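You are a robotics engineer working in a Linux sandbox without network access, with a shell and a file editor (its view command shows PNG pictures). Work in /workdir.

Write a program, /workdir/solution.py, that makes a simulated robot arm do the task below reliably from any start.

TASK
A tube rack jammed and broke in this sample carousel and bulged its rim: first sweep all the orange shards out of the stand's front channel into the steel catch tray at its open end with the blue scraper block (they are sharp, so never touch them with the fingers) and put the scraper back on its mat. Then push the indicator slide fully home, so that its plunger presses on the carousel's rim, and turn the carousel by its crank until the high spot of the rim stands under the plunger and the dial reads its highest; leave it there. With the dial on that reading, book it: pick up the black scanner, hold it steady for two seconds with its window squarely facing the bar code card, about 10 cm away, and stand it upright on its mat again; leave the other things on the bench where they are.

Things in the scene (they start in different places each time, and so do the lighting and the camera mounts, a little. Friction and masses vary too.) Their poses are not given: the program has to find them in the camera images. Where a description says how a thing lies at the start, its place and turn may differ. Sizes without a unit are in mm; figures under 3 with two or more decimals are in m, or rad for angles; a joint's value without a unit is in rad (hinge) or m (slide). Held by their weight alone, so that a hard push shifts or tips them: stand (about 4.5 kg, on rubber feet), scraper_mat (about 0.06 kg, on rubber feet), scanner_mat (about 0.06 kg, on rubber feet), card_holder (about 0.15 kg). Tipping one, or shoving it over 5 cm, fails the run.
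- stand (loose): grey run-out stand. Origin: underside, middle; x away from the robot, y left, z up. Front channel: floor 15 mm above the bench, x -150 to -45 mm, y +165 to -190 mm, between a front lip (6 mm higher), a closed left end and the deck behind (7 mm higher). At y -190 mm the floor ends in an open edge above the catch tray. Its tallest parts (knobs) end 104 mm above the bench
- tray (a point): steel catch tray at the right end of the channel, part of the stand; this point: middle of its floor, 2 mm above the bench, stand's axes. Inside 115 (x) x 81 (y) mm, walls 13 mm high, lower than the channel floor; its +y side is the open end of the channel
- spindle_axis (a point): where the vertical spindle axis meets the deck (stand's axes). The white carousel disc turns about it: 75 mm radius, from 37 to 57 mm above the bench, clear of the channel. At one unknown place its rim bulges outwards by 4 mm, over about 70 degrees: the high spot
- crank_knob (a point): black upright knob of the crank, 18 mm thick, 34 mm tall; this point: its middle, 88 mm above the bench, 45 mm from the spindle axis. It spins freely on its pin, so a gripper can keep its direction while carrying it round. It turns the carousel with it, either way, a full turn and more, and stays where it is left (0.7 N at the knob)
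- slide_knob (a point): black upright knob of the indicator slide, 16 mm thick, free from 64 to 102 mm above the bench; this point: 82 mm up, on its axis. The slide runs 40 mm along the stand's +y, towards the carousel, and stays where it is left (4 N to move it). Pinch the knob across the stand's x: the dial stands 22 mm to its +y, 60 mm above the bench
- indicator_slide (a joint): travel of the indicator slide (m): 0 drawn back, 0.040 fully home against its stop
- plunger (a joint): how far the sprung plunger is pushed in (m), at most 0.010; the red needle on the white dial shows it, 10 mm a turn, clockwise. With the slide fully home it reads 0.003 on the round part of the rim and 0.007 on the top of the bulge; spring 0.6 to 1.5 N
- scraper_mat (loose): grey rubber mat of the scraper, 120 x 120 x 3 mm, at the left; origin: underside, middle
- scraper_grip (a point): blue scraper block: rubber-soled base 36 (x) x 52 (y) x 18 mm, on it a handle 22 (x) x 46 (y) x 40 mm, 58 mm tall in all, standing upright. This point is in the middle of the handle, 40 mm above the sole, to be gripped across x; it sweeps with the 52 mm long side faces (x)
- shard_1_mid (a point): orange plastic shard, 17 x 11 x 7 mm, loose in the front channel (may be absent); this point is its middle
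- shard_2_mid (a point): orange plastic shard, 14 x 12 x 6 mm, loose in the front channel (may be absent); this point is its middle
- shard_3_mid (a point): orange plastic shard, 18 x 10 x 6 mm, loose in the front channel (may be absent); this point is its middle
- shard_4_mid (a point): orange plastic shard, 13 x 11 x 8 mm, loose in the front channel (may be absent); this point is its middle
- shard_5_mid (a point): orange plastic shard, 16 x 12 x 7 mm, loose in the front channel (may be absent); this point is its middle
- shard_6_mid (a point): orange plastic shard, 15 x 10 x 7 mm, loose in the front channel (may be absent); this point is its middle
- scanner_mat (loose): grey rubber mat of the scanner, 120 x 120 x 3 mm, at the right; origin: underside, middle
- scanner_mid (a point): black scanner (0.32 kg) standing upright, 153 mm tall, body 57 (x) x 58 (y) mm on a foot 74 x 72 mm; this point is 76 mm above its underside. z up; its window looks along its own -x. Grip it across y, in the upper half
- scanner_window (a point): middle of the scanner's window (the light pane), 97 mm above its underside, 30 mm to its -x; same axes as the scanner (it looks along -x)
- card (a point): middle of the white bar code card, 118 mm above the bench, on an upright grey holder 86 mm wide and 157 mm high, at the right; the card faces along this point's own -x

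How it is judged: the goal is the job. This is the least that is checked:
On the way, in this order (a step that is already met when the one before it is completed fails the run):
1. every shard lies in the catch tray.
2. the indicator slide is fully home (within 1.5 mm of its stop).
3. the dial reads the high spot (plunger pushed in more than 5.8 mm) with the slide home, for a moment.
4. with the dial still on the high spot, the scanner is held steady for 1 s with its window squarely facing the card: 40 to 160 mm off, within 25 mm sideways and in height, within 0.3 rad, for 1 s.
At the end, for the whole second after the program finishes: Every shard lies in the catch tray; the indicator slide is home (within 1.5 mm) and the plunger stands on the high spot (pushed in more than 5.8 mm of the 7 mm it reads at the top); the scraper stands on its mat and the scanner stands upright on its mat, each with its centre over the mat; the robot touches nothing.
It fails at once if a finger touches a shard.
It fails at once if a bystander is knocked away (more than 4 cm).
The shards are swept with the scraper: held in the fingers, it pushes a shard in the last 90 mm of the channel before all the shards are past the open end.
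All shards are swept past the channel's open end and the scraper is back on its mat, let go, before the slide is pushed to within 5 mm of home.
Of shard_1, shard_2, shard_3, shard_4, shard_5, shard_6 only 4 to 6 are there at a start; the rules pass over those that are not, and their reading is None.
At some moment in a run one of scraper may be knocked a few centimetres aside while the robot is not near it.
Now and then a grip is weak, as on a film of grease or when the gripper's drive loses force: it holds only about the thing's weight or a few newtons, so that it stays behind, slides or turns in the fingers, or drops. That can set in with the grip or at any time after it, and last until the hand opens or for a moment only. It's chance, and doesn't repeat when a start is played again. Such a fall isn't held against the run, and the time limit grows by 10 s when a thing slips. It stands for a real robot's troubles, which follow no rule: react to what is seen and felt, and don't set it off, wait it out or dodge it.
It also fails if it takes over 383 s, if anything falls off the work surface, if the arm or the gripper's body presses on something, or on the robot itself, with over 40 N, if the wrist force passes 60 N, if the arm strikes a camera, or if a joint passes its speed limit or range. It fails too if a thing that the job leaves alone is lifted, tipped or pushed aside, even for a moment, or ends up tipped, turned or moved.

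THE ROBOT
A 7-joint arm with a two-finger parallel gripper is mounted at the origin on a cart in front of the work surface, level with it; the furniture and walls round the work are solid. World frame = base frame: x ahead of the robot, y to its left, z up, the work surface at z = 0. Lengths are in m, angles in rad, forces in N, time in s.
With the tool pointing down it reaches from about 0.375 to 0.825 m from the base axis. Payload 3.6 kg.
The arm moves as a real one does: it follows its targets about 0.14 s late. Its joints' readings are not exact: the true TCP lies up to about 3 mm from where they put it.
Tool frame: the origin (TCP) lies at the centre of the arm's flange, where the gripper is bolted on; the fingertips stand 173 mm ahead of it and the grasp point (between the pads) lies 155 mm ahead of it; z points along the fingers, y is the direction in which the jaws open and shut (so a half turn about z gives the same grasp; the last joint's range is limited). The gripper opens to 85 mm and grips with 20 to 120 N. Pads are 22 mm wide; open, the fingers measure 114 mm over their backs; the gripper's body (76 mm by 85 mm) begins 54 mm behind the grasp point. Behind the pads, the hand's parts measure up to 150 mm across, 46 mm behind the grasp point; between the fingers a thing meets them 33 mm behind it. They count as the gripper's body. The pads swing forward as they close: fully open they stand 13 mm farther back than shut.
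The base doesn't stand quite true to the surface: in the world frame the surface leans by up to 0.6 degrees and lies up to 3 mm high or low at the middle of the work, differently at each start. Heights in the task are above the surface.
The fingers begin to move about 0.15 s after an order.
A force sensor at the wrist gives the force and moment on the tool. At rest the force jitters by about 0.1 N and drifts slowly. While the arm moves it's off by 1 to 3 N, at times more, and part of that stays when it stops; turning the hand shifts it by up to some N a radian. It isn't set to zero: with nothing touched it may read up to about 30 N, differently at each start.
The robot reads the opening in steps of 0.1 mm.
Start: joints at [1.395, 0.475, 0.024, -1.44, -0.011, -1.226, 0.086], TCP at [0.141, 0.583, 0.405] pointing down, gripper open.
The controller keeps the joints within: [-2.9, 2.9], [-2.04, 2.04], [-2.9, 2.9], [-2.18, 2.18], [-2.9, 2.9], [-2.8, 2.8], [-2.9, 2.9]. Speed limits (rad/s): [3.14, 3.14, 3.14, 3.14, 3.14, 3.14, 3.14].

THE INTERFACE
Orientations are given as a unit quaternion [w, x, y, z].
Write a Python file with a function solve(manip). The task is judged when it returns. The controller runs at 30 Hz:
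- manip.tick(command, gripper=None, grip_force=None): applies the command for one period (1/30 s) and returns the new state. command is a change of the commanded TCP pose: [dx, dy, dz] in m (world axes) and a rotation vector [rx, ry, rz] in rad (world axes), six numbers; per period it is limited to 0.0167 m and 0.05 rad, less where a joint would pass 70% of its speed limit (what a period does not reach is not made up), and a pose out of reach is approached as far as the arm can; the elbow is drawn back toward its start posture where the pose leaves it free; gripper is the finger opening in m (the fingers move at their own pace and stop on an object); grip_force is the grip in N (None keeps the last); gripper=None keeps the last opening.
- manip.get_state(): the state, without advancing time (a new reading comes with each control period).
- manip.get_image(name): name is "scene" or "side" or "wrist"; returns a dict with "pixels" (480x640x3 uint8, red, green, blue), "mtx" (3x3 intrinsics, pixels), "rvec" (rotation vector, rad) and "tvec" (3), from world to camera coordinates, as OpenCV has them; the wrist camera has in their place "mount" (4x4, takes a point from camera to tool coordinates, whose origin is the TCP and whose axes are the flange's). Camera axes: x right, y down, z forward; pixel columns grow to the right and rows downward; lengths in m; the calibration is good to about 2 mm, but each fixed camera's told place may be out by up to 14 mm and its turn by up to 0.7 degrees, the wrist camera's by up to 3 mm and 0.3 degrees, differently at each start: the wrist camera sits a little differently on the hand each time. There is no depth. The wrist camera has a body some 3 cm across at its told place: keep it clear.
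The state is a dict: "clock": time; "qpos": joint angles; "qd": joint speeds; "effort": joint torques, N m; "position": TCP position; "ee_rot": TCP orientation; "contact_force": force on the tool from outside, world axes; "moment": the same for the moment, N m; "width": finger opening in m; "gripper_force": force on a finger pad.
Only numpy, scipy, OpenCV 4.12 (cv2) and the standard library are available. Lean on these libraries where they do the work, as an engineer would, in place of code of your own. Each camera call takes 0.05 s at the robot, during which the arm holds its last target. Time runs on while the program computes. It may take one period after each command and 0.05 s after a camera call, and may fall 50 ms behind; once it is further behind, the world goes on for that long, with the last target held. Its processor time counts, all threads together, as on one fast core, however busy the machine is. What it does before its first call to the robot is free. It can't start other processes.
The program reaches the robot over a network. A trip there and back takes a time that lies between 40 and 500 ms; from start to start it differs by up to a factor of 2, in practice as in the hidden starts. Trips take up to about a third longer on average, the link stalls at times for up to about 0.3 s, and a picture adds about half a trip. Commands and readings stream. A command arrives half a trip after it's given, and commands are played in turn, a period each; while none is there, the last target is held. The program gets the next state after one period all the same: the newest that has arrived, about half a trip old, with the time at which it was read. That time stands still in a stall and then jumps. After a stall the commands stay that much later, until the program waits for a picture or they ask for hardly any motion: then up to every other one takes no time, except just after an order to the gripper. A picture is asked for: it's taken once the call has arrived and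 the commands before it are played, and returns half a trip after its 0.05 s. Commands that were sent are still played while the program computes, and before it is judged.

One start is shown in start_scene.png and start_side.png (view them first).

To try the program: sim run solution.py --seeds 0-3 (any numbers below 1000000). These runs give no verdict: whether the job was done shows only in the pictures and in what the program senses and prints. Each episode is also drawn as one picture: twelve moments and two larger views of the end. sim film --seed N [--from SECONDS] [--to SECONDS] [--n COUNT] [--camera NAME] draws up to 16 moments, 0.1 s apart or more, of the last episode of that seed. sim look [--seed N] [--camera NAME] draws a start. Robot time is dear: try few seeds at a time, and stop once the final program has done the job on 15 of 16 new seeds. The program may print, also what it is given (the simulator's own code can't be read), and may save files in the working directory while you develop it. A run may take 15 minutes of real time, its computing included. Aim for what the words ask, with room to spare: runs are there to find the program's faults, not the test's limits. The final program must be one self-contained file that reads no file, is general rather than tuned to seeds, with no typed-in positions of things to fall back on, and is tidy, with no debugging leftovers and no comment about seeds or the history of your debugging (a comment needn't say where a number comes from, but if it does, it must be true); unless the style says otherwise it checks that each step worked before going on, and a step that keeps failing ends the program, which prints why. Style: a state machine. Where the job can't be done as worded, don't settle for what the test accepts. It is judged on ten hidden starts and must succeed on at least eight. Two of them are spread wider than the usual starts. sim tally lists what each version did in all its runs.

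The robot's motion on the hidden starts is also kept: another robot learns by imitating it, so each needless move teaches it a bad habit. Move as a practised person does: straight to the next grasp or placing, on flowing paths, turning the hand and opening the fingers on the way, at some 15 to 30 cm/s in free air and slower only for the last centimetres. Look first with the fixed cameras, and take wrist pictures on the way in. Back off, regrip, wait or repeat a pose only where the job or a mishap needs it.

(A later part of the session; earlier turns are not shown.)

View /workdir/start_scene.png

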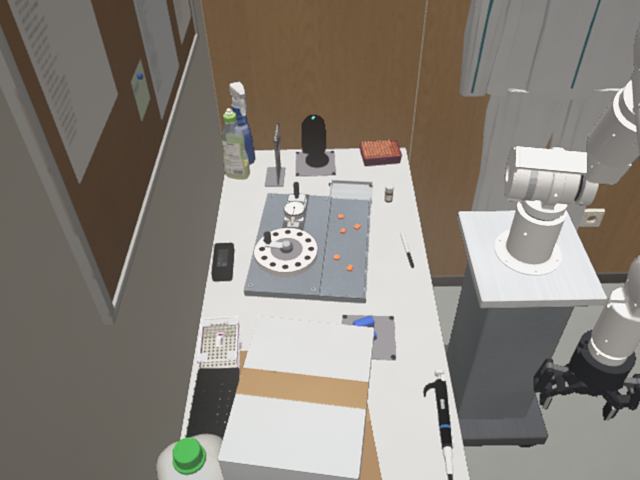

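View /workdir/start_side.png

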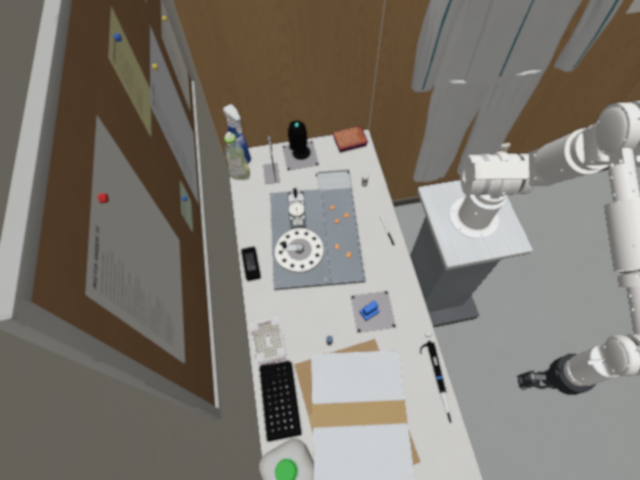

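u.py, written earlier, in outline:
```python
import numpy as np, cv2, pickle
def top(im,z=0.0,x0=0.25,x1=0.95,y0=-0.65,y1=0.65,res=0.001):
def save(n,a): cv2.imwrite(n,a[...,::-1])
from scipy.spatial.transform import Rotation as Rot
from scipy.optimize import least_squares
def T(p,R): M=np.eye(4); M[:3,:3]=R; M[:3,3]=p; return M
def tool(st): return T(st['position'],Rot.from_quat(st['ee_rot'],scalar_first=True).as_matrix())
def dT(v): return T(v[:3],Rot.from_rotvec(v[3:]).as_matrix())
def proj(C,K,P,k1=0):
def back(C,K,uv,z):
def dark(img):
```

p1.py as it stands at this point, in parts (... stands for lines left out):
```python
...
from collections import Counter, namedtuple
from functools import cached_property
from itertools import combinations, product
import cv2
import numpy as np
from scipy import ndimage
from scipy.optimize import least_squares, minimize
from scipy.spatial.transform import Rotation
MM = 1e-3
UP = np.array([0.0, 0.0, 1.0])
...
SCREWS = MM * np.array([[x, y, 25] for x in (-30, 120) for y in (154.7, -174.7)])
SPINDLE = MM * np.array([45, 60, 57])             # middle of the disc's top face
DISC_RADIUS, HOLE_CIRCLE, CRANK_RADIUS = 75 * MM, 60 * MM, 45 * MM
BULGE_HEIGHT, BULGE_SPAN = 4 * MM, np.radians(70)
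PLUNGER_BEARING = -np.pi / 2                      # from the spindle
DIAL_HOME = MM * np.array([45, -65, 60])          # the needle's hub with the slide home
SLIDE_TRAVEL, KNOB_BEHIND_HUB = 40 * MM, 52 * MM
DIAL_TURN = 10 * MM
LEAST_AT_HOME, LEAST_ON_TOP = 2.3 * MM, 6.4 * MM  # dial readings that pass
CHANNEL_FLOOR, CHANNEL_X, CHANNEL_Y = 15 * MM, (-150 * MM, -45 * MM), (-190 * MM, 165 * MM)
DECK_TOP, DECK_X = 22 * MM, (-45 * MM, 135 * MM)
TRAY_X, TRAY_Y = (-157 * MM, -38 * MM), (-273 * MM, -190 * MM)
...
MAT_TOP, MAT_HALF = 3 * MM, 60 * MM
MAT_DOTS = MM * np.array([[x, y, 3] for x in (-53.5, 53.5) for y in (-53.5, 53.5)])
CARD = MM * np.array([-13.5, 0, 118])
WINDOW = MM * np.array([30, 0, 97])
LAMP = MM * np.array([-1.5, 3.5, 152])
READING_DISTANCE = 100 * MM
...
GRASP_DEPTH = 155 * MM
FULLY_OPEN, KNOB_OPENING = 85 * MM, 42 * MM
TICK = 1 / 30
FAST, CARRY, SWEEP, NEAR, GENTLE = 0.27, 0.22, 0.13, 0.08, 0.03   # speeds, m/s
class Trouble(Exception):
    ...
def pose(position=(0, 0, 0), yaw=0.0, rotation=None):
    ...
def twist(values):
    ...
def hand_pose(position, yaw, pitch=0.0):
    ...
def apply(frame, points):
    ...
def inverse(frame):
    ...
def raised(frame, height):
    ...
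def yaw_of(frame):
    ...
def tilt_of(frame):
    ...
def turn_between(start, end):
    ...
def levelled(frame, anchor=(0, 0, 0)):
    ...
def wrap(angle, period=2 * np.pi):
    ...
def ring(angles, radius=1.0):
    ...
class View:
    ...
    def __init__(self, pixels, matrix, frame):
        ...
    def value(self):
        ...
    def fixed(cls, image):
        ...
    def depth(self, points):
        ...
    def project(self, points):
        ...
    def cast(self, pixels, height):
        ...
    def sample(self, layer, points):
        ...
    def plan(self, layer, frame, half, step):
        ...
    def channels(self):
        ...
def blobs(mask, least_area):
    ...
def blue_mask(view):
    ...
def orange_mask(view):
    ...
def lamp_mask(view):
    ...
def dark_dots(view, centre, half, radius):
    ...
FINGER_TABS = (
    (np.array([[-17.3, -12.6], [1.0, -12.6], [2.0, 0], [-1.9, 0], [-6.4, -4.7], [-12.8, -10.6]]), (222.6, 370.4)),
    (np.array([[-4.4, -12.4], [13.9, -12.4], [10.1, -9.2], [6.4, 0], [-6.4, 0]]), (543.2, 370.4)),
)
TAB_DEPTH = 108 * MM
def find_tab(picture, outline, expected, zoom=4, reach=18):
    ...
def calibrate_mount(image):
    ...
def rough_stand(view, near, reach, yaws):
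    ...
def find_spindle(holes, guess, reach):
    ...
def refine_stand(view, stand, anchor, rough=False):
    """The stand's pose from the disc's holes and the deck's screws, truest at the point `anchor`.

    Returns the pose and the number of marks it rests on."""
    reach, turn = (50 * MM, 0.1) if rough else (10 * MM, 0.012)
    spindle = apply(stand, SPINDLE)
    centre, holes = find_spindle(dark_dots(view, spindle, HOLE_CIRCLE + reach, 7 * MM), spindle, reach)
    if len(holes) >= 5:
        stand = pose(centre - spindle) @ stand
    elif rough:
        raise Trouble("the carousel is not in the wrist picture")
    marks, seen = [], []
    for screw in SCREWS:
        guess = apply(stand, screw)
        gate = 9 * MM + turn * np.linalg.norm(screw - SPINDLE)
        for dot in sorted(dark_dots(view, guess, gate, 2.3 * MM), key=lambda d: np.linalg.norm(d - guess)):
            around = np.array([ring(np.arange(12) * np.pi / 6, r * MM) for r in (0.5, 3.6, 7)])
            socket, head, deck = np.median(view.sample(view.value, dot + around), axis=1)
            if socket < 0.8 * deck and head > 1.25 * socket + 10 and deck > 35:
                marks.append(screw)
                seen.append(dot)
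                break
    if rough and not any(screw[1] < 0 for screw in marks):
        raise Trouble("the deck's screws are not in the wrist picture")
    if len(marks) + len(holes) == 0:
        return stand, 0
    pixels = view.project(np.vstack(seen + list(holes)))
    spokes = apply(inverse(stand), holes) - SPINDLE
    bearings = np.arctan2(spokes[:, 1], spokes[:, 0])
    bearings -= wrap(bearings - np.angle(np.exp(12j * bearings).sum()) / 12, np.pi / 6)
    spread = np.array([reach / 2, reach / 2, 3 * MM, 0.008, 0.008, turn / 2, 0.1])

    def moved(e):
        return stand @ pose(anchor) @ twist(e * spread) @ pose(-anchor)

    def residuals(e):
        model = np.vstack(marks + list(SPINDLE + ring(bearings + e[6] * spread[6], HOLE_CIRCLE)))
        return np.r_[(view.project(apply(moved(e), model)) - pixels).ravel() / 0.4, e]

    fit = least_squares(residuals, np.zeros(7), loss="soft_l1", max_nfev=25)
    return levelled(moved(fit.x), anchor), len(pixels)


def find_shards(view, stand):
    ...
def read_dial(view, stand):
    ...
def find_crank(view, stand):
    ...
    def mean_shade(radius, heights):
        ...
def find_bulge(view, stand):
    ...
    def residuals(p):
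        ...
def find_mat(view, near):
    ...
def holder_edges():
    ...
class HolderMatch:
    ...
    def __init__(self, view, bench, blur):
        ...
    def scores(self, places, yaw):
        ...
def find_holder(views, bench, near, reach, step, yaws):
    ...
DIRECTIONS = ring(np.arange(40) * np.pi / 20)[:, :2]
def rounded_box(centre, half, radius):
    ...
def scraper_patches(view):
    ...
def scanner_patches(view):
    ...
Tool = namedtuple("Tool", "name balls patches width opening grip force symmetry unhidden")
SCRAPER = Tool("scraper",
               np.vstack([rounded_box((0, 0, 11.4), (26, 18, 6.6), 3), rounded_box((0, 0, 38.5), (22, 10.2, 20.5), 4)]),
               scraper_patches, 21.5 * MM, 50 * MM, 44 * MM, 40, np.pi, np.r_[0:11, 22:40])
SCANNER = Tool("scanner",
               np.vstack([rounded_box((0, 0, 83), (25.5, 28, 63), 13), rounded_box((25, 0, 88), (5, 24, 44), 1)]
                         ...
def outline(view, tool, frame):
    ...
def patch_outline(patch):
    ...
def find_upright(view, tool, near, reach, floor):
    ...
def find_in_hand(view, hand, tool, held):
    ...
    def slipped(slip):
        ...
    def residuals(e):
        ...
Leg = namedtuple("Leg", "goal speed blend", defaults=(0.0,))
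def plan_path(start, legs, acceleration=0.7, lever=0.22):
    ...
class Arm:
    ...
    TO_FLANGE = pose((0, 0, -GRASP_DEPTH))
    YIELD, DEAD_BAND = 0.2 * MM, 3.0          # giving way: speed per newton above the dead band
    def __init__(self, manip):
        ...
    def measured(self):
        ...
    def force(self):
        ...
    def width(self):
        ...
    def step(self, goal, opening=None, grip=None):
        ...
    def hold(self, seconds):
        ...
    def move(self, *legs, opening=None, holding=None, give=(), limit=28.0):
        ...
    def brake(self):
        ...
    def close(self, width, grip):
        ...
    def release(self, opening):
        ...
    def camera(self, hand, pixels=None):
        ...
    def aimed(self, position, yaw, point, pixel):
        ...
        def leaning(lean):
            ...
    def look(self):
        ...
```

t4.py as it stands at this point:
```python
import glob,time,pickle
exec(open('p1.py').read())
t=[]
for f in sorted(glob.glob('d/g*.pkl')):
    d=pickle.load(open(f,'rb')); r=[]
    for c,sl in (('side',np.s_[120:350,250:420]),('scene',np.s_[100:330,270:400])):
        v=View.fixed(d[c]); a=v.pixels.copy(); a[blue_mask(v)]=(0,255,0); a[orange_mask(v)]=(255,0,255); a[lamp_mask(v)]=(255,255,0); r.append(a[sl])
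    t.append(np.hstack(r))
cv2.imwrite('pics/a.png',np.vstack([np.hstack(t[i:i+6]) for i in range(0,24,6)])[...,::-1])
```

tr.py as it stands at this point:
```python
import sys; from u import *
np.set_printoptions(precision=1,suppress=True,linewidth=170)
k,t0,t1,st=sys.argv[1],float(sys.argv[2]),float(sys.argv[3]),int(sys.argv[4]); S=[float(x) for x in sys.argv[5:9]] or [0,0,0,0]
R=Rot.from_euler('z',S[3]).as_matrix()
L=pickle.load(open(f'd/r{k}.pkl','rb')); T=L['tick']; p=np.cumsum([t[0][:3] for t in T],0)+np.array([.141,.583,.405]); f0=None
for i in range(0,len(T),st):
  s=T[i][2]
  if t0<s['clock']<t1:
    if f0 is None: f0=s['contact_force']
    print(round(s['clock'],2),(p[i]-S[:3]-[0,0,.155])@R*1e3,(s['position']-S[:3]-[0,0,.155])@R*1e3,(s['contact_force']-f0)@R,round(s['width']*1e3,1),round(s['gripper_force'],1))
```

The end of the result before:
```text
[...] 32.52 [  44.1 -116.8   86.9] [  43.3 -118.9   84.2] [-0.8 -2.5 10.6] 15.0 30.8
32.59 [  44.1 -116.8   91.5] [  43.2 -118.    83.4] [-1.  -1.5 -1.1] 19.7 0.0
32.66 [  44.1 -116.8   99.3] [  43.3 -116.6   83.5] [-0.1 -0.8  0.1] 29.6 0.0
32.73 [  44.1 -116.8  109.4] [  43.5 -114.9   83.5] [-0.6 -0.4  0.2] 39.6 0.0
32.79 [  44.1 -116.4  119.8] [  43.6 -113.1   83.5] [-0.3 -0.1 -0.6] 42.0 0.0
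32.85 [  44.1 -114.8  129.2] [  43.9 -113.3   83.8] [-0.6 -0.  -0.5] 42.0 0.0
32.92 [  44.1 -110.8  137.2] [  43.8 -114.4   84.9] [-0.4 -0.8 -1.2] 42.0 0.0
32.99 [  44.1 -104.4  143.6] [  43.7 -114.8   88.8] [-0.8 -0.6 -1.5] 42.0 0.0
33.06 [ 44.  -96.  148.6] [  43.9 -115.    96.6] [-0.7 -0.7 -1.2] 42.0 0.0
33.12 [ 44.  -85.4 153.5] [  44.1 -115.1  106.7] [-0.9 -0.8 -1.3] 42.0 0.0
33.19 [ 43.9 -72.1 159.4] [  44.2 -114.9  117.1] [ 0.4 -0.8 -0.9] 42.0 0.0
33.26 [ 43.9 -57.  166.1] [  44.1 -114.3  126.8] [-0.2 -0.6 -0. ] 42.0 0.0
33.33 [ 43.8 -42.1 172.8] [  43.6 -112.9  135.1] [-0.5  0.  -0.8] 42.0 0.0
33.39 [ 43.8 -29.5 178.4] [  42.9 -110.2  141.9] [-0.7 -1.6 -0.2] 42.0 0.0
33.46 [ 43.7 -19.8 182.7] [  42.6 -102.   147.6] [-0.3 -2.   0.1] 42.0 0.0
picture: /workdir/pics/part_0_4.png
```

```bash
cd /workdir; cat > t7.py <<'E'
exec(open('p1.py').read().replace("    return levelled(moved(fit.x), anchor), len(pixels)","    global RAW; RAW=moved(fit.x); return levelled(moved(fit.x), anchor), (len(marks),len(holes))")+open('off.py').read())
t=[]
for k,S in (('54743',(.5681,.0192,.0029,.1157)),('50710',(.5387,-.0222,.0007,-.0919)),('51638',(.5379,.0652,-.0013,.0816)),('52116',(.5572,-.0124,.0054,-.0955)),('48575',(.564,.035,.003,-.1118))):
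    L,V,H=load(k); S=pose(S[:3],S[3]); print(k)
    for i in range(3,len(V)):
        if L['img'][i][0]!='wrist': continue
        a=apply(inverse(S),H[i][:3,3]); 
        m=find_mat(V[i],H[i][:3,3])
        if m is not None: print(i,'   mat',apply(inverse(S),m[:3,3])*1e3)
        if a[2]>.2: a[:2]=(-.1,0)
        a[2]=.015
        S2,n=refine_stand(V[i],S,a)
        if n: print(i,n,a*1e3,(apply(inverse(S)@S2,a)-a)*1e3,round((yaw_of(S2)-yaw_of(S))*1e3,1),'slope',-(inverse(S)@RAW)[:2,2]*1e3)
    if k in('51638','52116'): t.append(np.hstack([V[5].pixels,V[6].pixels]))
cv2.imwrite('pics/a.png',np.vstack(t)[...,::-1])
E
python3 t7.py
```

View /workdir/pics/a.png

View /workdir/pics/part_0_4.png

```text
54743
3 (3, 11) [-100.    0.   15.] [ 0.22 -0.25 -0.36] 0.8 slope [-12.12  -7.56]
4    mat [-183.96  332.93   -1.87]
5 (1, 0) [-118.19  112.23   15.  ] [ 1.01 -1.88 -0.07] -0.3 slope [-0.07  0.02]
6 (1, 5) [-76.42  69.62  15.  ] [ 0.91 -2.57 -3.25] -2.9 slope [-7.26  0.65]
7 (1, 0) [ -75.68 -141.16   15.  ] [-1.52 -2.46  0.33] -0.2 slope [ 0.14 -0.02]
10 (3, 10) [-100.    0.   15.] [-0.3  -2.54 -2.51] 0.7 slope [-9.82 -1.23]
12 (1, 11) [44.27 -7.84 15.  ] [ 0.93 -4.97 -3.99] -5.4 slope [-7.88 -0.92]
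50710
3    mat [-165.4   258.41    0.99]
3 (4, 10) [-100.    0.   15.] [-0.05 -0.01  0.06] -0.0 slope [-1.77  0.27]
4    mat [-165.17  258.58   -1.18]
4 (1, 0) [-183.15  262.66   15.  ] [-0.48  1.65 -0.46] 0.3 slope [-0.48  0.31]
5 (1, 1) [-119.2    72.49   15.  ] [-1.09 -0.34 -0.6 ] -1.3 slope [0.4  0.14]
6 (1, 5) [-78.02  73.45  15.  ] [-1.11 -1.38 -1.13] -3.3 slope [-2.22  4.43]
7 (1, 0) [ -78.84 -140.79   15.  ] [-2.74 -1.93  0.34] -0.2 slope [ 0.18 -0.04]
9    mat [-164.4   257.84    0.25]
10 (3, 11) [-100.    0.   15.] [-1.71 -1.48 -1.17] 3.5 slope [-1.07  4.48]
12 (1, 11) [43.43 -6.25 15.  ] [-0.29 -3.12 -1.21] -2.1 slope [-0.42  5.62]
51638
3 (4, 11) [-100.    0.   15.] [ 0.03 -0.12 -0.16] -0.0 slope [ 4.7  -2.99]
4    mat [-175.88  280.1    -2.22]
5 (1, 0) [-117.89  116.09   15.  ] [-0.11  0.47  0.02] 0.1 slope [ 0.02 -0.01]
6 (1, 5) [-77.49  81.45  15.  ] [ 0.2   0.21 -1.  ] -1.7 slope [ 1.19 -0.44]
52116
3 (3, 11) [-100.    0.   15.] [ 1.06 -1.68 -1.02] 11.4 slope [-6.46 -4.81]
4    mat [-226.4   278.01   -1.62]
5 (1, 0) [-118.41  118.95   15.  ] [0.33 1.32 0.07] 0.1 slope [ 0.04 -0.02]
6 (1, 5) [-76.98   3.34  15.  ] [-0.25  0.13 -2.12] -0.1 slope [-9.9  -4.51]
48575
3    mat [-246.95  285.03    1.54]
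3 (3, 7) [-100.    0.   15.] [-0.1   0.62  0.65] 0.5 slope [-3.51  1.44]
4    mat [-246.64  286.16    1.46]
5 (1, 2) [-118.17  113.24   15.  ] [-0.34  0.91  0.68] 2.0 slope [-1.01  1.31]
6 (1, 3) [-77.81 113.68  15.  ] [ 0.02 -0.56  0.3 ] 0.4 slope [-1.36  6.59]
7 (1, 0) [ -76.99 -129.05   15.  ] [-1.55 -0.67  0.17] -0.1 slope [ 0.09 -0.04]
9    mat [-246.51  285.22    1.36]
10 (4, 10) [-100.    0.   15.] [-1.1   0.42  0.2 ] 2.6 slope [-2.9   6.12]
11 (2, 0) [  45.22 -144.85   15.  ] [-0.82  2.08 -1.46] 7.1 slope [-3.64  0.22]
13 (1, 11) [43.17  1.32 15.  ] [-0.22  0.51 -0.09] 1.1 slope [-0.76  5.47]
14 (4, 11) [-100.    0.   15.] [-2.58  1.99 -0.14] 5.0 slope [-2.    3.38]
15    mat [  21.26 -397.6    -2.08]
15 (2, 0) [-100.    0.   15.] [-3.68  2.33 -1.07] 0.9 slope [0.47 1.22]
16 (2, 0) [ -24.46 -231.08   15.  ] [-2.51  1.83 -1.65] 1.3 slope [-0.31 -0.63]
17 (1, 0) [  23.51 -395.2    15.  ] [-2.45  0.92  0.76] 0.6 slope [-0.22  1.15]
18    mat [  20.13 -398.94   -1.58]
18 (1, 0) [-100.    0.   15.] [-3.45  0.52  0.43] -0.7 slope [ 0.28 -0.54]
```

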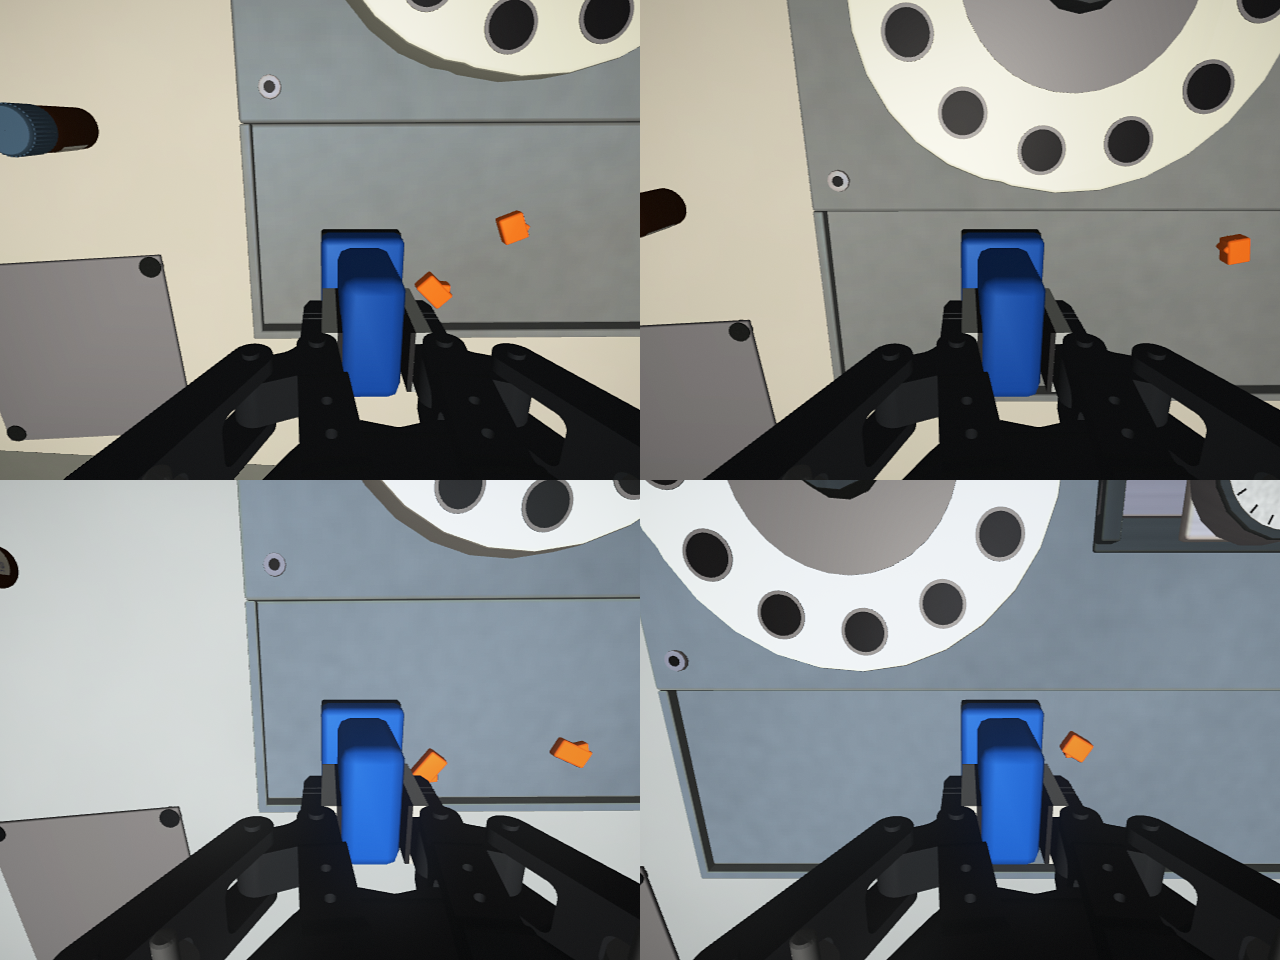

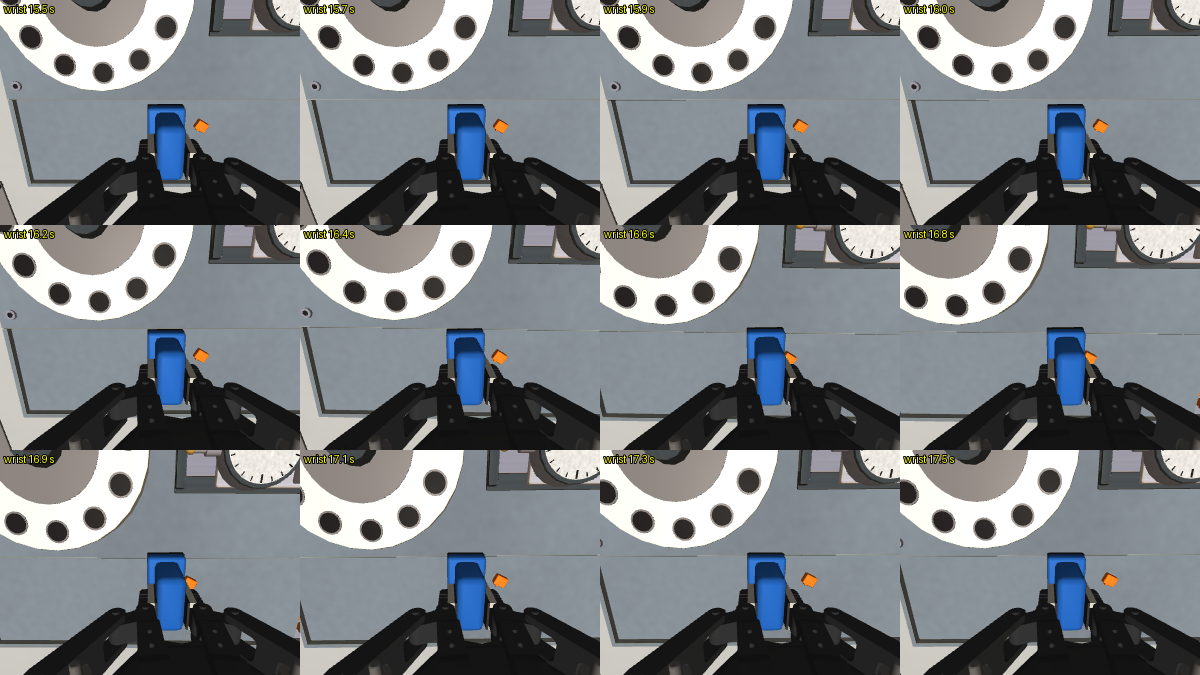

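```bash
cd /workdir; cat > tr.py <<'E'
import sys; from u import *
np.set_printoptions(precision=1,suppress=True,linewidth=170)
k,t0,t1,st=sys.argv[1],float(sys.argv[2]),float(sys.argv[3]),int(sys.argv[4]); S=[float(x) for x in sys.argv[5:9]] or [0,0,0,0]; ln=float(sys.argv[9]) if len(sys.argv)>9 else .155
R=Rot.from_euler('z',S[3]).as_matrix()
L=pickle.load(open(f'd/r{k}.pkl','rb')); T=L['tick']; f0=None
for i in range(0,len(T),st):
  s=T[i][2]
  if t0<s['clock']<t1:
    if f0 is None: f0=s['contact_force']
    M=tool(s); print(round(s['clock'],2),(M[:3,3]+M[:3,2]*ln-S[:3])@R*1e3,'tilt',(M[:3,2]@R)[:2]*1e3,'F',(s['contact_force']-f0)@R,round(s['width']*1e3,1),round(s['gripper_force'],1))
E
python3 tr.py 52116 9.5 17 3 .5572 -.0124 .0054 -.0955 .199; echo;  python3 tr.py 51638 9 17 3 .5379 .0652 -.0013 .0816 .199
cat > t8.py <<'E'
exec(open('p1.py').read()+open('off.py').read())
for k in ('54743','50710','51638','52116'):
    L,V,H=load(k); print(k,(calibrate_mount(L['img'][0][1])-L['img'][0][1]['mount'])[:3,3]*1e3)
    for i in (5,6):
        nom=H[i]@pose((0,0,SCRAPER.grip),rotation=Rotation.from_euler('x',np.pi))
        print((patch_outline(max(scraper_patches(V[i]),key=len))-outline(V[i],SCRAPER,nom))[SCRAPER.unhidden].round(1))
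E
python3 t8.py
```

```text
9.52 [-197.7  233.    39.1] tilt [3.3 1.1] F [0. 0. 0.] 21.5 42.3
9.62 [-185.   215.9   38.1] tilt [4.2 1.8] F [-0.7 -0.   0.2] 21.5 42.3
9.72 [-172.2  198.9   37.5] tilt [5.8 3.3] F [-1.   0.8  1.3] 21.5 42.4
9.82 [-160.6  180.9   35.8] tilt [5.1 2.6] F [-0.7 -0.2  0.1] 21.5 42.3
9.92 [-150.3  162.3   33.5] tilt [ 0.9 -0. ] F [-1.2 -0.8  0.1] 21.5 42.3
10.02 [-138.2  145.6   31.9] tilt [ 1.1 -0.1] F [-1.3 -0.5 -0.1] 21.5 42.3
10.12 [-127.3  129.    30.6] tilt [ 1.8 -0.5] F [-0.6 -1.6 -0.6] 21.5 42.3
10.68 [-118.4  119.    26.8] tilt [-0.1 -0.6] F [-1.1  0.1  0.1] 21.5 42.3
10.78 [-118.4  119.    26.7] tilt [-0.2 -0.7] F [-1.4  0.   0.3] 21.5 42.3
10.88 [-118.3  119.1   26.6] tilt [-0.1 -0.7] F [-1.4  0.2  0. ] 21.5 42.3
10.97 [-118.3  119.2   26.6] tilt [-0.  -0.7] F [-1.4  0.2  0. ] 21.5 42.3
11.07 [-118.1  119.6   25.8] tilt [ 0.3 -0.5] F [-1.3  0.4  0.6] 21.5 42.3
11.18 [-116.9  120.9   23. ] tilt [ 2.3 -0.1] F [-1.2  0.1  0.3] 21.5 42.3
11.28 [-115.6  121.8   19.3] tilt [6.5 0.8] F [-1.2  0.2  0.3] 21.5 42.3
11.38 [-116.9  117.3   17. ] tilt [4.2 0.7] F [-2.3  0.7  0.1] 21.5 42.3
11.47 [-117.9  105.8   14.7] tilt [-0.4 -1.2] F [-0.4  1.2 -0.8] 21.5 42.3
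11.57 [-118.5   92.5   14. ] tilt [-2.9 -1.8] F [-1.4  0.3 -1.1] 21.5 42.3
11.68 [-118.1   78.7   14.5] tilt [-2.2 -1.5] F [-0.5  0.1 -0.3] 21.5 42.3
11.78 [-117.9   65.2   15.1] tilt [-1.3 -1. ] F [-1.   0.3 -0.5] 21.5 42.3
11.88 [-117.7   52.    15.5] tilt [-0.6 -0.7] F [-2.2 -0.5  0.7] 21.5 42.3
11.97 [-117.7   38.9   15.7] tilt [-0.2 -0.5] F [0.1 0.4 0.2] 21.5 42.3
12.07 [-117.7   25.9   15.9] tilt [-0.1 -0.5] F [-1.2  0.4  0.1] 21.5 42.3
12.18 [-117.7   13.    15.9] tilt [-0.  -0.5] F [-1.7  0.7  0.4] 21.5 42.3
12.28 [-117.7    0.    15.9] tilt [ 0.  -0.5] F [-0.8  1.   0.1] 21.5 42.3
12.38 [-117.7  -13.    15.9] tilt [ 0.  -0.5] F [-0.8 -0.2  0.9] 21.5 42.3
12.47 [-117.7  -26.    15.9] tilt [ 0.  -0.5] F [-1.3  0.   0.2] 21.5 42.3
12.57 [-117.7  -39.    15.9] tilt [ 0.  -0.4] F [-1.1  0.5 -0.1] 21.5 42.3
12.68 [-117.9  -52.1   15.9] tilt [-0.  -0.4] F [-0.8  1.2  0.1] 21.5 42.3
12.78 [-118.4  -65.3   15.9] tilt [-0.  -0.5] F [-1.1  0.3  0.1] 21.5 42.3
12.88 [-119.4  -78.5   15.9] tilt [-0.  -0.4] F [-0.8  0.6  0.5] 21.5 42.3
12.97 [-120.6  -91.6   16.4] tilt [-1.6 -0.1] F [-1.3  0.5  0.5] 21.5 42.3
13.07 [-120.8 -104.6   17.2] tilt [-1.   0.3] F [-0.9  0.6 -0. ] 21.5 42.3
13.18 [-120.6 -117.4   17.5] tilt [-0.2  0.7] F [-0.7  0.6 -0.8] 21.5 42.3
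13.28 [-120.6 -130.3   17.6] tilt [-0.   0.8] F [-1.4  0.9  0.2] 21.5 42.3
13.38 [-120.6 -143.2   17.6] tilt [-0.   0.8] F [-1.8  1.   0.4] 21.5 42.3
13.47 [-120.6 -156.1   17.6] tilt [0.  0.7] F [-1.2  0.3  0.3] 21.5 42.3
13.57 [-119.7 -168.9   17.3] tilt [0.7 0.1] F [-1.4  0.6 -0.4] 21.5 42.3
13.68 [-120.  -181.2   16.8] tilt [ 0.5 -0.7] F [-2.5 -1.   0.1] 21.5 42.3
13.78 [-119.  -184.1   16.3] tilt [ 0.8 -0.5] F [-1.3  0.4 -0.3] 21.5 42.3
13.88 [-118.6 -184.4   16.1] tilt [ 0.3 -0.2] F [-1.1  0.2 -0.3] 21.5 42.3
13.97 [-118.8 -184.1   16.3] tilt [-1.2 -0.1] F [-1.3  0.1  0.2] 21.5 42.3
14.07 [-119.3 -181.2   17.6] tilt [-5.2  0.9] F [-0.9  0.5 -0.6] 21.5 42.3
14.18 [-118.  -175.9   21.8] tilt [-4.   0.9] F [-0.7  0.2  0.3] 21.5 42.3
14.28 [-115.7 -168.    24.8] tilt [-1.9  0.1] F [-1.8 -0.7 -0.2] 21.5 42.3
14.38 [-111.8 -155.2   26.1] tilt [ 0.1 -0.4] F [-1.5 -0.7  0.4] 21.5 42.3
14.47 [-107.6 -137.5   26.5] tilt [ 0.5 -0.6] F [-1.2 -1.4  1.8] 21.5 42.3
14.57 [-104.  -117.3   26.5] tilt [-0.6 -0.8] F [-1.4  0.1  0.5] 21.5 42.3
14.68 [-99.3 -96.4  27.4] tilt [ 0.4 -0.9] F [-1.8  0.7 -0.3] 21.5 42.3
14.78 [-93.8 -74.9  28.6] tilt [ 3.1 -0.6] F [-0.8 -0.8  0.1] 21.5 42.3
14.88 [-88.8 -53.4  29. ] tilt [ 3.7 -0.3] F [-0.3  0.2 -1. ] 21.5 42.3
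14.97 [-84.1 -32.2  29. ] tilt [ 3.9 -0.1] F [-1.2  0.5 -0.2] 21.5 42.3
15.07 [-80.6 -11.7  29. ] tilt [3.9 0.7] F [-2.3  3.4 -0.9] 21.5 42.3
15.63 [-77.    3.1  26.7] tilt [ 0.1 -0.6] F [-1.4  0.1  0.1] 21.5 42.3
15.73 [-76.9   2.8  26.7] tilt [-0.  -0.6] F [-1.2  0.1 -0. ] 21.5 42.3
15.83 [-76.9   2.6  26.6] tilt [-0.1 -0.6] F [-1.5  0.2  0.2] 21.5 42.3
15.93 [-76.9   2.5  26.6] tilt [-0.1 -0.5] F [-1.2  0.2  0.1] 21.5 42.3
16.03 [-77.    2.5  26.3] tilt [-0.8 -0.5] F [-1.4 -0.   0.4] 21.5 42.3
16.13 [-75.8   2.3  24.3] tilt [ 1.  -0.4] F [-1.3  0.1  0.2] 21.5 42.3
16.23 [-73.9   1.3  19.8] tilt [ 5.6 -0.4] F [-1.8  0.3  0. ] 21.5 42.3
16.33 [-74.1   0.2  18.2] tilt [4.4 2.1] F [-10.1  13.3  36.9] 21.5 47.4
16.43 [-74.6  -1.5  17.3] tilt [3.2 8.2] F [-16.7  31.1  48.8] 21.5 52.2
16.53 [-71.2 -15.2  17.1] tilt [11.7  5.1] F [-4.8  7.2 34.8] 21.5 47.5
16.63 [-70.7 -26.5  16.9] tilt [12.3  5.2] F [-4.4 16.6 35.4] 21.5 48.1
16.73 [-70.7 -30.9  16.9] tilt [12.2  5.1] F [-5.2 17.2 35.4] 21.5 48.1
16.83 [-70.6 -30.8  16.9] tilt [12.4  4.5] F [-4.9 10.5 34.8] 21.5 47.9
16.93 [-70.4 -30.1  17.2] tilt [12.8 -3.4] F [-2.6 -2.8 21.5] 21.5 46.0

9.06 [-145.   180.    35.2] tilt [4.1 0.5] F [0. 0. 0.] 21.3 46.4
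9.16 [-134.9  160.    34.4] tilt [6.6 1.9] F [ 0.1 -0.9  0.9] 21.3 46.4
9.26 [-125.7  139.6   32.9] tilt [7.2 2. ] F [-0.8 -0.4  0.2] 21.3 46.4
9.36 [-120.6  125.6   31.3] tilt [5.7 1.1] F [-0.8 -1.3  0.8] 21.3 46.4
9.84 [-117.9  116.1   27.1] tilt [ 0.2 -0.4] F [-0.5 -0.9  0.5] 21.3 46.4
9.94 [-118.   116.1   26.9] tilt [-0.  -0.6] F [-0.4 -0.9  0.7] 21.3 46.4
10.04 [-118.   116.1   26.9] tilt [-0.1 -0.6] F [-0.5 -0.7  0.4] 21.3 46.4
10.14 [-117.9  116.1   26.8] tilt [-0.  -0.6] F [-0.8 -0.8  0.7] 21.3 46.4
10.24 [-117.4  116.6   25.8] tilt [ 1.  -0.2] F [-0.2 -1.5  0.7] 21.3 46.4
10.34 [-116.9  117.2   22.3] tilt [2.1 0.5] F [-0.7 -0.9  0.2] 21.3 46.4
10.44 [-118.   115.9   18.4] tilt [0.5 0. ] F [-1.3 -0.8 -0.4] 21.3 46.4
10.54 [-118.8  111.1   16.5] tilt [-0.4  0.2] F [-0.1 -0.   1.2] 21.3 46.4
10.64 [-118.5  100.6   15.2] tilt [-1.5  0.6] F [-2.8  6.6 11.4] 21.3 48.1
10.74 [-117.5   88.6   15.1] tilt [-0.1  1.1] F [-0.9  7.1 12.1] 21.3 48.1
10.84 [-117.2   76.1   15.1] tilt [0.1 1.6] F [-1.   7.2 12.7] 21.3 48.2
10.94 [-117.1   63.4   15.1] tilt [-0.  2.] F [-1.   6.7 13.4] 21.3 48.3
11.04 [-117.1   50.5   15.1] tilt [-0.4  2. ] F [-1.2  6.5 12.6] 21.3 48.2
11.14 [-117.3   37.1   15.1] tilt [-0.9  1.6] F [-0.6  5.5 10.2] 21.3 48.1
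11.24 [-117.5   23.8   15.1] tilt [-1.6  1.3] F [-1.2  5.4  9.7] 21.3 47.8
11.34 [-117.7   10.5   15.2] tilt [-2.3  1.1] F [-0.7  3.9  8.3] 21.3 47.6
11.44 [-117.9   -2.7   15.2] tilt [-2.9  1.1] F [-1.   3.7  6.9] 21.3 47.4
11.54 [-118.1  -15.9   15.2] tilt [-3.3  1.2] F [-0.9  2.9  6.2] 21.3 47.3
11.64 [-118.2  -29.2   15.2] tilt [-3.3  1.3] F [-0.   1.6  4.9] 21.3 47.1
11.74 [-118.7  -42.5   15.2] tilt [-3.3  1.4] F [-0.   2.4  3.6] 21.3 47.0
11.84 [-119.6  -56.    15.2] tilt [-3.5  1.2] F [0.  1.6 2.2] 21.3 46.8
11.94 [-120.8  -69.7   15.5] tilt [-4.4  0.8] F [-0.2 -0.1  0.2] 21.3 46.5
12.04 [-120.5  -83.1   16.3] tilt [-2.6  0.8] F [-0.5 -0.7  0.1] 21.3 46.5
12.14 [-120.3  -96.    16.6] tilt [-1.8  0.9] F [-0.1 -0.7  0.9] 21.3 46.5
12.24 [-120.3 -108.9   16.6] tilt [-1.7  0.9] F [-0.6 -0.7  1. ] 21.3 46.5
12.34 [-120.2 -121.9   16.6] tilt [-1.7  1. ] F [-0.8 -1.1  0.5] 21.3 46.5
12.44 [-120.2 -134.8   16.6] tilt [-1.6  1. ] F [-0.3 -0.8 -0.1] 21.3 46.5
12.54 [-120.1 -147.7   16.6] tilt [-1.6  1.1] F [-0.2 -0.7  0.5] 21.3 46.5
12.64 [-120.1 -160.5   16.6] tilt [-1.7  1.1] F [-0.1 -1.4  0.5] 21.3 46.5
12.74 [-119.7 -172.9   16.9] tilt [-1.2  0.6] F [-0.1 -0.6  0.2] 21.3 46.6
12.84 [-120.5 -184.    17.1] tilt [-1.1 -0.8] F [-1.4 -3.5  0.4] 21.3 46.7
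12.94 [-119.4 -184.8   17.2] tilt [-0.7  0.2] F [ 0.1 -0.7  0.3] 21.3 46.7
13.04 [-118.9 -184.8   17.3] tilt [-0.6  0.3] F [-0.4 -0.7  0.3] 21.3 46.7
13.14 [-119.3 -184.6   17.4] tilt [-2.7  0.6] F [-0.4 -0.8  0.1] 21.3 46.7
13.24 [-119.4 -181.    19.4] tilt [-5.2  1.6] F [-1.  -1.2 -0. ] 21.3 46.7
13.34 [-117.3 -175.3   23.5] tilt [-2.4  0.6] F [-1.1 -1.5  1.5] 21.3 46.7
13.44 [-113.9 -165.8   26.2] tilt [ 1.4 -0.7] F [ 0.  -1.5  0.6] 21.3 46.7
13.54 [-112.2 -150.3   26.8] tilt [-0.2 -0.3] F [-1.7 -1.8 -1.2] 21.3 46.7
13.64 [-109.2 -130.7   26.9] tilt [-0.8 -0.2] F [ 0.  -1.5  0.4] 21.3 46.7
13.74 [-105.7 -109.4   27. ] tilt [-0.8 -0.3] F [-0.8 -1.7  0.9] 21.3 46.7
13.84 [-102.3  -87.7   27. ] tilt [-0.8 -0.4] F [-0.8 -1.5 -0. ] 21.3 46.7
13.94 [-99.5 -66.   27. ] tilt [-0.8 -0.5] F [-1.1 -0.8  0.3] 21.3 46.7
14.04 [-97.6 -44.6  27.3] tilt [-1.1 -0.4] F [-1.9  0.3  0.6] 21.3 46.7
14.14 [-93.9 -23.2  28.4] tilt [ 0.9 -0.1] F [-2.1 -0.7  0.8] 21.3 46.7
14.24 [-90.4  -1.8  28.7] tilt [1.7 0.2] F [-1.1 -1.2 -0.7] 21.3 46.7
14.33 [-87.2  18.1  28.8] tilt [1.8 0.2] F [-0.1 -0.7  0.7] 21.3 46.7
14.44 [-83.6  41.2  28.8] tilt [2.  0.4] F [-0.5 -0.3 -0.1] 21.3 46.7
14.54 [-80.9  61.8  28.8] tilt [3.1 0.7] F [-0.4 -0.7  0.3] 21.3 46.7
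14.63 [-79.3  74.5  28.6] tilt [2.8 1.1] F [-0.5 -0.7  0.4] 21.3 46.7
15.13 [-77.4  81.2  26.9] tilt [-0.3 -0.3] F [-0.7 -0.8  0.3] 21.3 46.7
15.23 [-77.3  81.   26.8] tilt [-0.4 -0.3] F [-0.8 -1.2  0.1] 21.3 46.7
15.33 [-77.3  80.8  26.8] tilt [-0.5 -0.3] F [-0.5 -0.9  0.2] 21.3 46.7
15.43 [-77.3  80.7  26.6] tilt [-0.8 -0.3] F [-0.4 -1.   0.6] 21.3 46.7
15.53 [-76.9  80.8  24.9] tilt [-1.3 -0.5] F [-0.5 -1.3  0.6] 21.3 46.7
15.63 [-74.6  80.7  21. ] tilt [ 3.1 -0.1] F [ 0.6 -0.7  1. ] 21.3 46.7
15.73 [-75.4  77.4  17.2] tilt [ 1.5 -0.5] F [ 0.  -0.8  0.1] 21.3 46.7
15.83 [-75.9  69.7  15.6] tilt [ 0.6 -0.2] F [-2.   2.3  7. ] 21.3 47.6
15.93 [-74.9  62.5  15.2] tilt [1.7 3.3] F [-4.7 12.9 25.9] 21.3 50.0
16.03 [-74.   50.4  15.2] tilt [3.5 3.6] F [-2.9 10.8 22.8] 21.3 49.9
16.13 [-73.8  37.3  15.2] tilt [3.8 3.5] F [-1.7 11.  22.9] 21.3 49.8
16.23 [-73.8  25.9  15.1] tilt [3.6 3.3] F [-0.4  9.4 23.8] 21.3 49.8
16.33 [-73.9  22.3  15.1] tilt [3.6 3.4] F [-1.  10.  22.7] 21.3 49.7
16.43 [-73.9  22.7  15.2] tilt [3.6 1.9] F [ 0.7  0.4 18.6] 21.3 49.1
16.53 [-73.9  23.   15.4] tilt [ 3.9 -3.1] F [ 2.9 -1.4  8. ] 21.3 47.7
16.63 [-75.5  32.7  15.5] tilt [ 1.5 -4.9] F [-1.4 -5.6  8.8] 21.3 47.7
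54743 [ 0.68  1.84 -0.1 ]
[ 2.5  2.8  1.5  1.   0.9  0.4 -0.  -0.8 -1.7 -1.9 -2.5 -2.2 -1.8 -1.6 -1.4 -0.9 -0.2  0.6  1.1  1.4  1.9  2.2  2.3  2.9  3.3  3.4  2.9  2.6  2.7]
[ 2.5  3.1  2.2  1.4  1.1  0.4 -0.  -0.8 -1.4 -1.8 -2.5 -2.2 -1.8 -1.6 -1.4 -0.9 -0.2  0.6  1.1  1.4  1.7  1.9  2.3  2.5  2.6  2.8  2.8  2.6  2.7]
50710 [ 1.82 -0.46 -0.99]
[ 3.8  3.5  2.9  3.1  3.6  3.7  3.5  3.   2.5  2.6  2.4 -2.5 -2.3 -2.2 -2.2 -1.8 -1.6 -1.4 -0.9 -0.6  0.2  0.6  0.9  1.7  2.3  2.7  2.7  2.7  2.9]
[ 3.8  3.7  3.5  3.5  3.6  3.7  3.7  3.4  2.8  2.7  2.4 -2.5 -2.3 -2.2 -2.2 -1.8 -1.6 -1.4 -0.9 -0.6  0.2  0.6  0.9  1.7  2.3  2.7  2.3  2.4  2.7]
51638 [-0.65 -0.26  0.59]
[ 2.6  1.6  0.1 -0.7 -1.1 -1.7 -2.1 -2.7 -3.4 -3.4 -3.7 -2.2 -1.9 -1.7 -1.6 -1.3 -1.  -0.2  0.5  0.9  1.   0.9  0.7  1.   1.   1.4  1.3  0.9  0.9]
[ 2.6  1.8  0.7  0.2 -0.3 -1.  -1.5 -2.2 -3.1 -3.3 -3.7 -2.2 -1.9 -1.7 -1.6 -1.3 -1.  -0.2  0.5  0.9  0.9  0.6  0.7  1.   1.   1.4  1.3  0.9  0.9]
52116 [-0.79 -0.2  -3.13]
[ 3.7  2.6 -0.1 -1.2 -2.1 -3.2 -4.4 -5.8 -7.  -7.3 -7.7 -0.3  1.   2.2  3.1  4.1  4.7  5.8  6.6  6.9  7.4  7.5  7.4  7.5  7.3  6.8  5.8  5.   4. ]
[ 3.7  2.9  0.5 -1.2 -2.1 -3.2 -4.4 -5.8 -6.7 -7.1 -7.7 -0.3  1.   2.2  3.1  4.1  4.7  5.8  6.6  6.9  7.4  7.5  7.4  7.5  7.3  6.8  5.7  4.7  3.8]
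```

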